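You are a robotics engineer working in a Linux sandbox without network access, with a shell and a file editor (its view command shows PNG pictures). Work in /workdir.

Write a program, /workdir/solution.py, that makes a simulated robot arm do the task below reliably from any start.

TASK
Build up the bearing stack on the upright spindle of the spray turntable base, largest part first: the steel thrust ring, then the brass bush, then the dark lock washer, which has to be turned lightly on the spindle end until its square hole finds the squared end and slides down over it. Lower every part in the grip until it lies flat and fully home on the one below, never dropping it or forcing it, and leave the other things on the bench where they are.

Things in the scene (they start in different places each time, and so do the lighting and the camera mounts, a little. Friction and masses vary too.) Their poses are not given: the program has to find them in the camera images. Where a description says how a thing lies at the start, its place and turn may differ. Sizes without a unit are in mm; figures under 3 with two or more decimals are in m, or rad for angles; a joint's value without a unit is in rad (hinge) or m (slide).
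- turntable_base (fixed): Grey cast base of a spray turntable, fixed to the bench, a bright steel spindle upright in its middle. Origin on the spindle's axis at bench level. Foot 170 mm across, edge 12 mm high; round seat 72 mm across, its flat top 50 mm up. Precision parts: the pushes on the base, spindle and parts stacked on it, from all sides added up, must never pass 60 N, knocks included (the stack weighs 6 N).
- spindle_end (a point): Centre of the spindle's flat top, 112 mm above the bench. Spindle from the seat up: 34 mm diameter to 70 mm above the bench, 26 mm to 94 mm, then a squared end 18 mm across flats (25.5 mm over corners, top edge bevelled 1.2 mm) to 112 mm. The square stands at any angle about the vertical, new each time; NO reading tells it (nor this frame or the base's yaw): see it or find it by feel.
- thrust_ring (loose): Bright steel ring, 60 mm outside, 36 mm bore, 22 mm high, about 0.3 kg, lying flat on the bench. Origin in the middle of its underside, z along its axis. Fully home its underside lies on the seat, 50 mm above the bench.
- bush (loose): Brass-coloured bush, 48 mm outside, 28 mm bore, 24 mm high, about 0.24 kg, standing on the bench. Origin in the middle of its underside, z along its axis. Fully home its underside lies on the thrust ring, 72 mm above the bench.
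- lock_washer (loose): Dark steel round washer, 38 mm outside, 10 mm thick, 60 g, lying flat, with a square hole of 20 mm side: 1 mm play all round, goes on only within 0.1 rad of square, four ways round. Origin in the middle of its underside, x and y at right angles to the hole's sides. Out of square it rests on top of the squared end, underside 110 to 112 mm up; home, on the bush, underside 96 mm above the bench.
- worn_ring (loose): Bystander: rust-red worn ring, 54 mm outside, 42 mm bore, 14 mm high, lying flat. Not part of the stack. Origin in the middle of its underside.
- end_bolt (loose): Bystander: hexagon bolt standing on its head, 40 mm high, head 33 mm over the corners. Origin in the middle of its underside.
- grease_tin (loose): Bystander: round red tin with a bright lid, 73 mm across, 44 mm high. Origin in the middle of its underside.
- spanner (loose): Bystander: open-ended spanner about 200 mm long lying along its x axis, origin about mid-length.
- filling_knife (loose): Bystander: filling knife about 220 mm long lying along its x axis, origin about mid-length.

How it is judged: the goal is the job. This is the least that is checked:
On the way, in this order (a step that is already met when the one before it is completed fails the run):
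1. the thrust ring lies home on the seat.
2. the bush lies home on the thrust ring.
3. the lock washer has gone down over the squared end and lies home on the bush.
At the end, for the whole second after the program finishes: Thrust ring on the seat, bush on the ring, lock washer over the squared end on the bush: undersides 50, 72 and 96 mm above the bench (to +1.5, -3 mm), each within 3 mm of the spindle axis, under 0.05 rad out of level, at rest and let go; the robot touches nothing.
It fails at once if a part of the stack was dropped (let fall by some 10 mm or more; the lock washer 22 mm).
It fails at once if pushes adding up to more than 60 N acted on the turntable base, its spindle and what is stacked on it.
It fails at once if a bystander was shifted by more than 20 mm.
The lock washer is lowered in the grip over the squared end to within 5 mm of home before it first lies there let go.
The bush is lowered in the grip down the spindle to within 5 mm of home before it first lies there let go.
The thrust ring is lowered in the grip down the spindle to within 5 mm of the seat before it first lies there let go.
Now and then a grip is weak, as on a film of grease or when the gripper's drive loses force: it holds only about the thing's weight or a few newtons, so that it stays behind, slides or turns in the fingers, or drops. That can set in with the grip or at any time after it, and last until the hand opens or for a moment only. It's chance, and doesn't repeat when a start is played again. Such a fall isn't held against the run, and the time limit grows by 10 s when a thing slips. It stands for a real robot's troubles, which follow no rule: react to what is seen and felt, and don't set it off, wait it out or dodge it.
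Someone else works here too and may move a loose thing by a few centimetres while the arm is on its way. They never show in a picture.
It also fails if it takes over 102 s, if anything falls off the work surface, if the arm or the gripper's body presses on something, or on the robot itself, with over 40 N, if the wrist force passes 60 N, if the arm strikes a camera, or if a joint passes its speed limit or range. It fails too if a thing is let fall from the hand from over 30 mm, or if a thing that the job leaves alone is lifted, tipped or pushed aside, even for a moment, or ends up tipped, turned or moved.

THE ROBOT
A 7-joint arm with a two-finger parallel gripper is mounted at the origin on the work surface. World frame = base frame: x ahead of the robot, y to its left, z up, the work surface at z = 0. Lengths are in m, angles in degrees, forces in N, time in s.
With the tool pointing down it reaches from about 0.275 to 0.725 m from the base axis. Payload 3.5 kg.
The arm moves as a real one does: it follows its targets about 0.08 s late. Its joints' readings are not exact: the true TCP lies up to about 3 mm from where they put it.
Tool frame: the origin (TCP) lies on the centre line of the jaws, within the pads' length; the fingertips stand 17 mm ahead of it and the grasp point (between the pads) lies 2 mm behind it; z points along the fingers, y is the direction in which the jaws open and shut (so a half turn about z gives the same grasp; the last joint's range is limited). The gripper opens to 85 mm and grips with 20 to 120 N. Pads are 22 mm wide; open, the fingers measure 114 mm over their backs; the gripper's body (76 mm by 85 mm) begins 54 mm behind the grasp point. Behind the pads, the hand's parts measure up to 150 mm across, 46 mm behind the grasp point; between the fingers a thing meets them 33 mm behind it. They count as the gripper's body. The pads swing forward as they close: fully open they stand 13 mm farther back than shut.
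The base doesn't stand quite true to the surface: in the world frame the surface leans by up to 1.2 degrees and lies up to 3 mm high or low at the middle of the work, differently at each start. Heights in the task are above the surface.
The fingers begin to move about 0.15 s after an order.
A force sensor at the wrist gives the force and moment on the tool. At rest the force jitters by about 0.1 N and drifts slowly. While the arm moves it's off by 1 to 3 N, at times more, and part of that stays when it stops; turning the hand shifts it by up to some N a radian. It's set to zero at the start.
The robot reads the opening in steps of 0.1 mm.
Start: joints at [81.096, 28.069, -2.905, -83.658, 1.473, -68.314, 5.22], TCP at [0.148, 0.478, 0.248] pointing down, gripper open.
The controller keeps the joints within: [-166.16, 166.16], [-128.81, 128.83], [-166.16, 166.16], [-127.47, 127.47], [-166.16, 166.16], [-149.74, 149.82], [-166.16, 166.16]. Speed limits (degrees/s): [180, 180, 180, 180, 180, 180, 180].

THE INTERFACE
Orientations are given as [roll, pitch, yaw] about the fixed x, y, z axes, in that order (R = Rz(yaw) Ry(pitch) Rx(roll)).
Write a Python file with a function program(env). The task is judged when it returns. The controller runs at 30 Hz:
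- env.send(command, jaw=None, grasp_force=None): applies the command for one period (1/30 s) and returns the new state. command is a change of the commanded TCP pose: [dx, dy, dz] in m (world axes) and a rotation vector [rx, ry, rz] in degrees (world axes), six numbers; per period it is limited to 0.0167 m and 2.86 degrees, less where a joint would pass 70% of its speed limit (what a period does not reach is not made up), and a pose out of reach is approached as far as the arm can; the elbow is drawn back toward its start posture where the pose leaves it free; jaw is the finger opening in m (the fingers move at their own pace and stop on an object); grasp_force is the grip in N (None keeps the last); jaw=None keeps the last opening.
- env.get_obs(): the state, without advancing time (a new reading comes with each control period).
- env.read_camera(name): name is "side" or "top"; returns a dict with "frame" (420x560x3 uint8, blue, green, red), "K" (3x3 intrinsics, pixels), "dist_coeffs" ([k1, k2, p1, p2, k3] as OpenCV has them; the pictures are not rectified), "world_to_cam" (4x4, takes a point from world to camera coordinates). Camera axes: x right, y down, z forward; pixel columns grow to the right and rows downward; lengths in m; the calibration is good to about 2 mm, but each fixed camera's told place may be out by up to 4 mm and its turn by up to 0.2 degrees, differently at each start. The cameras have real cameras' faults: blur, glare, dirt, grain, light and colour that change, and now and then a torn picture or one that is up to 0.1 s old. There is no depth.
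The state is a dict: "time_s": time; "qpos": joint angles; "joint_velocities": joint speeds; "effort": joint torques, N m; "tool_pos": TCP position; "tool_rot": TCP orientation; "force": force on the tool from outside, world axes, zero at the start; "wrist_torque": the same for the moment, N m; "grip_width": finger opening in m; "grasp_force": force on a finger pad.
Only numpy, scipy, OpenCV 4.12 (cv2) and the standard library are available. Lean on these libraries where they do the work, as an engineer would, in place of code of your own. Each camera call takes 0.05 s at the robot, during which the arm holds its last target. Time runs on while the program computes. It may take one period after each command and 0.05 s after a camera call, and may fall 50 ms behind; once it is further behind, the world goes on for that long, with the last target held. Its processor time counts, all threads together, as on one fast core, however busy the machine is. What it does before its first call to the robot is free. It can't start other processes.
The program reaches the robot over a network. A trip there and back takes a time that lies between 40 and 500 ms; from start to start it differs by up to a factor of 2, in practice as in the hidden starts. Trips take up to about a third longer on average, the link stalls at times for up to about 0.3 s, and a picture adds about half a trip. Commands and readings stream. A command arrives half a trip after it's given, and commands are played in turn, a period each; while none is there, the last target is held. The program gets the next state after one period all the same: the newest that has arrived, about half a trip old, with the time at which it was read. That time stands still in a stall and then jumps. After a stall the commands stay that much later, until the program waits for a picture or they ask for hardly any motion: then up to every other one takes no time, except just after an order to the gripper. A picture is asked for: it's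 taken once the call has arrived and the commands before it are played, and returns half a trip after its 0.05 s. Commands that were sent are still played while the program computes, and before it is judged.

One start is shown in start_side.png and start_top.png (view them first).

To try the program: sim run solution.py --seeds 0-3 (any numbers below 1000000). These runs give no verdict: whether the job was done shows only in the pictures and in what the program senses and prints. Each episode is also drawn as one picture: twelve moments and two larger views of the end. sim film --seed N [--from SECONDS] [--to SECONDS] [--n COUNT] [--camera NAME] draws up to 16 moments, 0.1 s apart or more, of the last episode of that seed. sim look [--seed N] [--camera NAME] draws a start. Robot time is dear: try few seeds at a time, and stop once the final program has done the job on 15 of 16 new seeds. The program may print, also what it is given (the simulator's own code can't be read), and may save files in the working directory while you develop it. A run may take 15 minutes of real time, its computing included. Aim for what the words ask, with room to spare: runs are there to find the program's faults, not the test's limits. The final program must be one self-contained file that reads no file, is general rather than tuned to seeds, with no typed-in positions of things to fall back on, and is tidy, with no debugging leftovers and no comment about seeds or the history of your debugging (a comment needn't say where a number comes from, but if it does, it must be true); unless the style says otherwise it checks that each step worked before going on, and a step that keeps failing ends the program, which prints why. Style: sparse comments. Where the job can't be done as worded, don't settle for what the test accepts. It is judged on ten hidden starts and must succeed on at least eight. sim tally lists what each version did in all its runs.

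View /workdir/start_side.png

View /workdir/start_top.png

```bash
cd /workdir; ls -la; sim --help; sim run --help; sim look --help; sim film --help; nproc; python3 -c "import cv2,scipy,numpy;print(cv2.__version__,scipy.__version__,numpy.__version__)"; pip list 2>/dev/null
```

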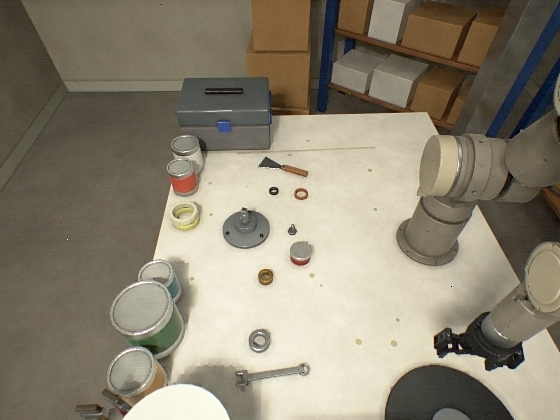

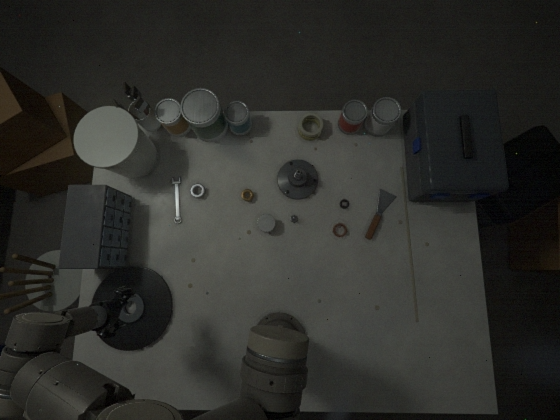

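```text
total 648
drwxr-xr-x  3 agent agent   4096 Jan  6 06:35 .
drwxr-xr-x 23 root  root    4096 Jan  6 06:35 ..
drwxr-xr-x  2 agent agent   4096 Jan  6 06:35 pics
-rw-r--r--  1 agent agent 352942 Jan  1  1970 start_side.png
-rw-r--r--  1 agent agent 294216 Jan  1  1970 start_top.png
usage: sim [-h] {run,look,film,tally} ...

positional arguments:
  {run,look,film,tally}

options:
  -h, --help            show this help message and exit
usage: sim run [-h] [--seeds SEEDS] [--film] program

positional arguments:
  program

options:
  -h, --help     show this help message and exit
  --seeds SEEDS
  --film
usage: sim look [-h] [--seed SEED] [--camera CAMERA]

options:
  -h, --help       show this help message and exit
  --seed SEED
  --camera CAMERA
usage: sim film [-h] [--seed SEED] [--from START] [--to STOP] [--n N]
                [--camera CAMERA]

options:
  -h, --help       show this help message and exit
  --seed SEED
  --from START
  --to STOP
  --n N
  --camera CAMERA
4
4.12.0 1.16.1 2.3.5
```

```bash
cd /workdir; mkdir -p data; cat > probe.py <<'E'
import numpy as np, pickle, time, os
def program(env):
    o=env.get_obs(); print(o)
    d={'obs':o,'top':[],'side':[]}
    for i in range(4):
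        for c in ('top','side'):
            d[c].append(env.read_camera(c)); print(c,env.get_obs()['time_s'])
    for c in ('top','side'):
        print({k:v for k,v in d[c][0].items() if k!='frame'})
    n=len(os.listdir('data'))
    pickle.dump(d,open('data/s%d_%d.pkl'%(n,os.getpid()),'wb'))
E
time sim run probe.py --seeds 0-1; ls data pics; sim look --seed 2; sim tally
```

```text
seed 0: ran (2.88 s)
  peaks (forces smoothed over 0.04 s; joint_speed as a share of its limit): {'wrist_N': 0.06, 'joint_speed': 0.0}
  printed:
    {'time_s': 0.0, 'qpos': array([ 81.09614567,  28.07183372,  -2.80179976, -83.66310885,
             1.5304078 , -68.31297569,   5.22005918]), 'joint_velocities': array([-0.03362731, -0.08554948, -0.04756683,  0.01622939,  0.09875113,
            0.20264956,  0.01590462]), 'effort': array([-1.50159321e-01, -7.57868998e+01, -7.60503084e+00,  2.70970885e+01,
           -1.98876644e+00, -3.28723439e-02,  4.37623826e-02]), 'tool_pos': array([0.14697467, 0.47797487, 0.24800067]), 'tool_rot': array([-1.79897784e+02,  2.28684322e-02,  7.28379230e+01]), 'force': array([0., 0., 0.]), 'wrist_torque': array([-0.0033253 , -0.00215093, -0.00500178]), 'grasp_force': 0.0, 'grip_width': 0.085442}
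    top 0.15
    side 0.3417
    top 0.5417
    side 0.7333
    top 0.9333
    side 1.125
    top 1.325
    side 1.525
    {'K': array([[306.31416667,   0.        , 278.45      ],
           [  0.        , 306.31416667, 210.12416667],
           [  0.        ,   0.        ,   1.        ]]), 'dist_coeffs': array([0., 0., 0., 0., 0.]), 'world_to_cam': array([[-0.02474284, -0.99960774, -0.01312078, -0.01663249],
           [-0.97924322,  0.02687575, -0.20089902,  0.51740911],
           [ 0.20117285,  0.00787762, -0.97952408,  1.13185411],
           [ 0.        ,  0.        ,  0.        ,  1.        ]])}
    {'K': array([[349.5625,   0.    , 280.9   ],
           [  0.    , 349.5625, 217.375 ],
           [  0.    ,   0.    ,   1.    ]]), 'dist_coeffs': array([0.0338, 0.    , 0.    , 0.    , 0.    ]), 'world_to_cam': array([[-0.99840716,  0.05454627,  0.0144169 ,  0.5098502 ],
           [ 0.03313975,  0.7737813 , -0.63258537,  0.06513762],
           [-0.0456607 , -0.63109999, -0.77435644,  1.21789891],
           [ 0.        ,  0.        ,  0.        ,  1.        ]])}
seed 1: ran (3.38 s)
  peaks (forces smoothed over 0.04 s; joint_speed as a share of its limit): {'wrist_N': 0.06, 'joint_speed': 0.0}
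  printed:
    {'time_s': 0.0, 'qpos': array([ 81.10915169,  28.07204905,  -2.79792556, -83.66339766,
             1.53194386, -68.3141042 ,   5.21952683]), 'joint_velocities': array([ 0.01233392, -0.0186799 ,  0.23292577,  0.14004553,  0.10596739,
            0.12336102,  0.07469384]), 'effort': array([-1.50483932e+00, -7.47406633e+01, -7.89094428e+00,  2.73337228e+01,
           -1.99962224e+00, -3.83041899e-02,  4.30978853e-02]), 'tool_pos': array([0.14682527, 0.47801622, 0.24798933]), 'tool_rot': array([-1.79894722e+02,  2.48843389e-02,  7.28543086e+01]), 'force': array([0., 0., 0.]), 'wrist_torque': array([ 0.00493581, -0.0112929 ,  0.00334112]), 'grasp_force': 0.0, 'grip_width': 0.085442}
    top 0.2
    side 0.4583
    top 0.7167
    side 0.975
    top 1.225
    side 1.4917
    top 1.75
    side 2.0167
    {'K': array([[306.31416667,   0.        , 278.45      ],
           [  0.        , 306.31416667, 210.12416667],
           [  0.        ,   0.        ,   1.        ]]), 'dist_coeffs': array([0., 0., 0., 0., 0.]), 'world_to_cam': array([[-0.04094184, -0.99914155, -0.00631909,  0.00465308],
           [-0.98034238,  0.04139159, -0.19291331,  0.5170601 ],
           [ 0.19300926, -0.00170335, -0.98119546,  1.1581204 ],
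           [ 0.        ,  0.        ,  0.        ,  1.        ]])}
    {'K': array([[349.5625,   0.    , 280.9   ],
           [  0.    , 349.5625, 217.375 ],
           [  0.    ,   0.    ,   1.    ]]), 'dist_coeffs': array([0.0338, 0.    , 0.    , 0.    , 0.    ]), 'world_to_cam': array([[-0.99578483,  0.09168716,  0.00245633,  0.50732452],
           [ 0.06904661,  0.76698374, -0.63794084,  0.03448684],
           [-0.06037495, -0.63508221, -0.77008146,  1.24363651],
           [ 0.        ,  0.        ,  0.        ,  1.        ]])}
2 run
data:
s0_869.pkl
s1_868.pkl

pics:
picture: /workdir/pics/look_1.png
version 1, probe.py: 2 runs, on seeds 0-1; peak wrist force 0 N, highest fall 0 mm, largest shift of a thing to be left alone 0 mm
The program as it stands hasn't run.

real	0m13.766s
user	0m0.054s
sys	0m0.004s
```

View /workdir/pics/look_1.png

```bash
cd /workdir; cat > probe.py <<'E'
import numpy as np, pickle, time, os
def program(env):
    o=env.get_obs()
    d={'obs':o,'top':[],'side':[]}
    for i in range(3):
        for c in ('top','side'):
            d[c].append(env.read_camera(c))
    f='data/p%d_%d.pkl'%(time.time()*10%1e7,os.getpid())
    print(f,env.get_obs()['time_s'])
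    pickle.dump(d,open(f,'wb'))
E
sim run probe.py --seeds 2-11 | grep -v -e peaks -e printed; ls pics
```

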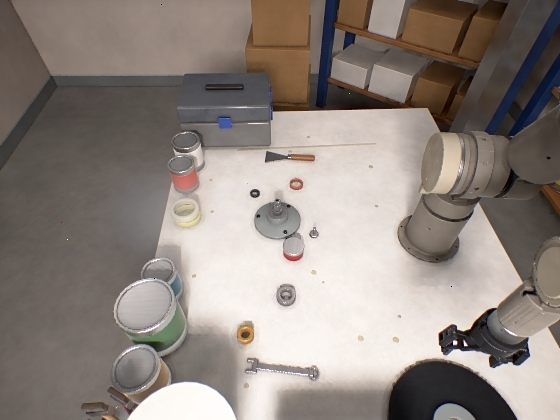

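```text
seed 2: ran (2.6 s)
    data/p2174161_1787.pkl 1.25
seed 3: ran (2.29 s)
    data/p2174182_1786.pkl 0.9583
seed 4: ran (2.65 s)
    data/p2174192_1788.pkl 1.2917
seed 5: ran (2.81 s)
    data/p2174191_1791.pkl 1.4417
seed 6: ran (2.78 s)
    data/p2174257_2818.pkl 1.4167
seed 7: ran (2.66 s)
    data/p2174287_2909.pkl 1.3
seed 8: ran (2.37 s)
    data/p2174298_2912.pkl 1.025
seed 9: ran (2.37 s)
    data/p2174299_2915.pkl 1.025
seed 10: ran (2.68 s)
    data/p2174345_3567.pkl 1.325
seed 11: ran (2.82 s)
    data/p2174375_4029.pkl 1.45
10 run
look_1.png
```

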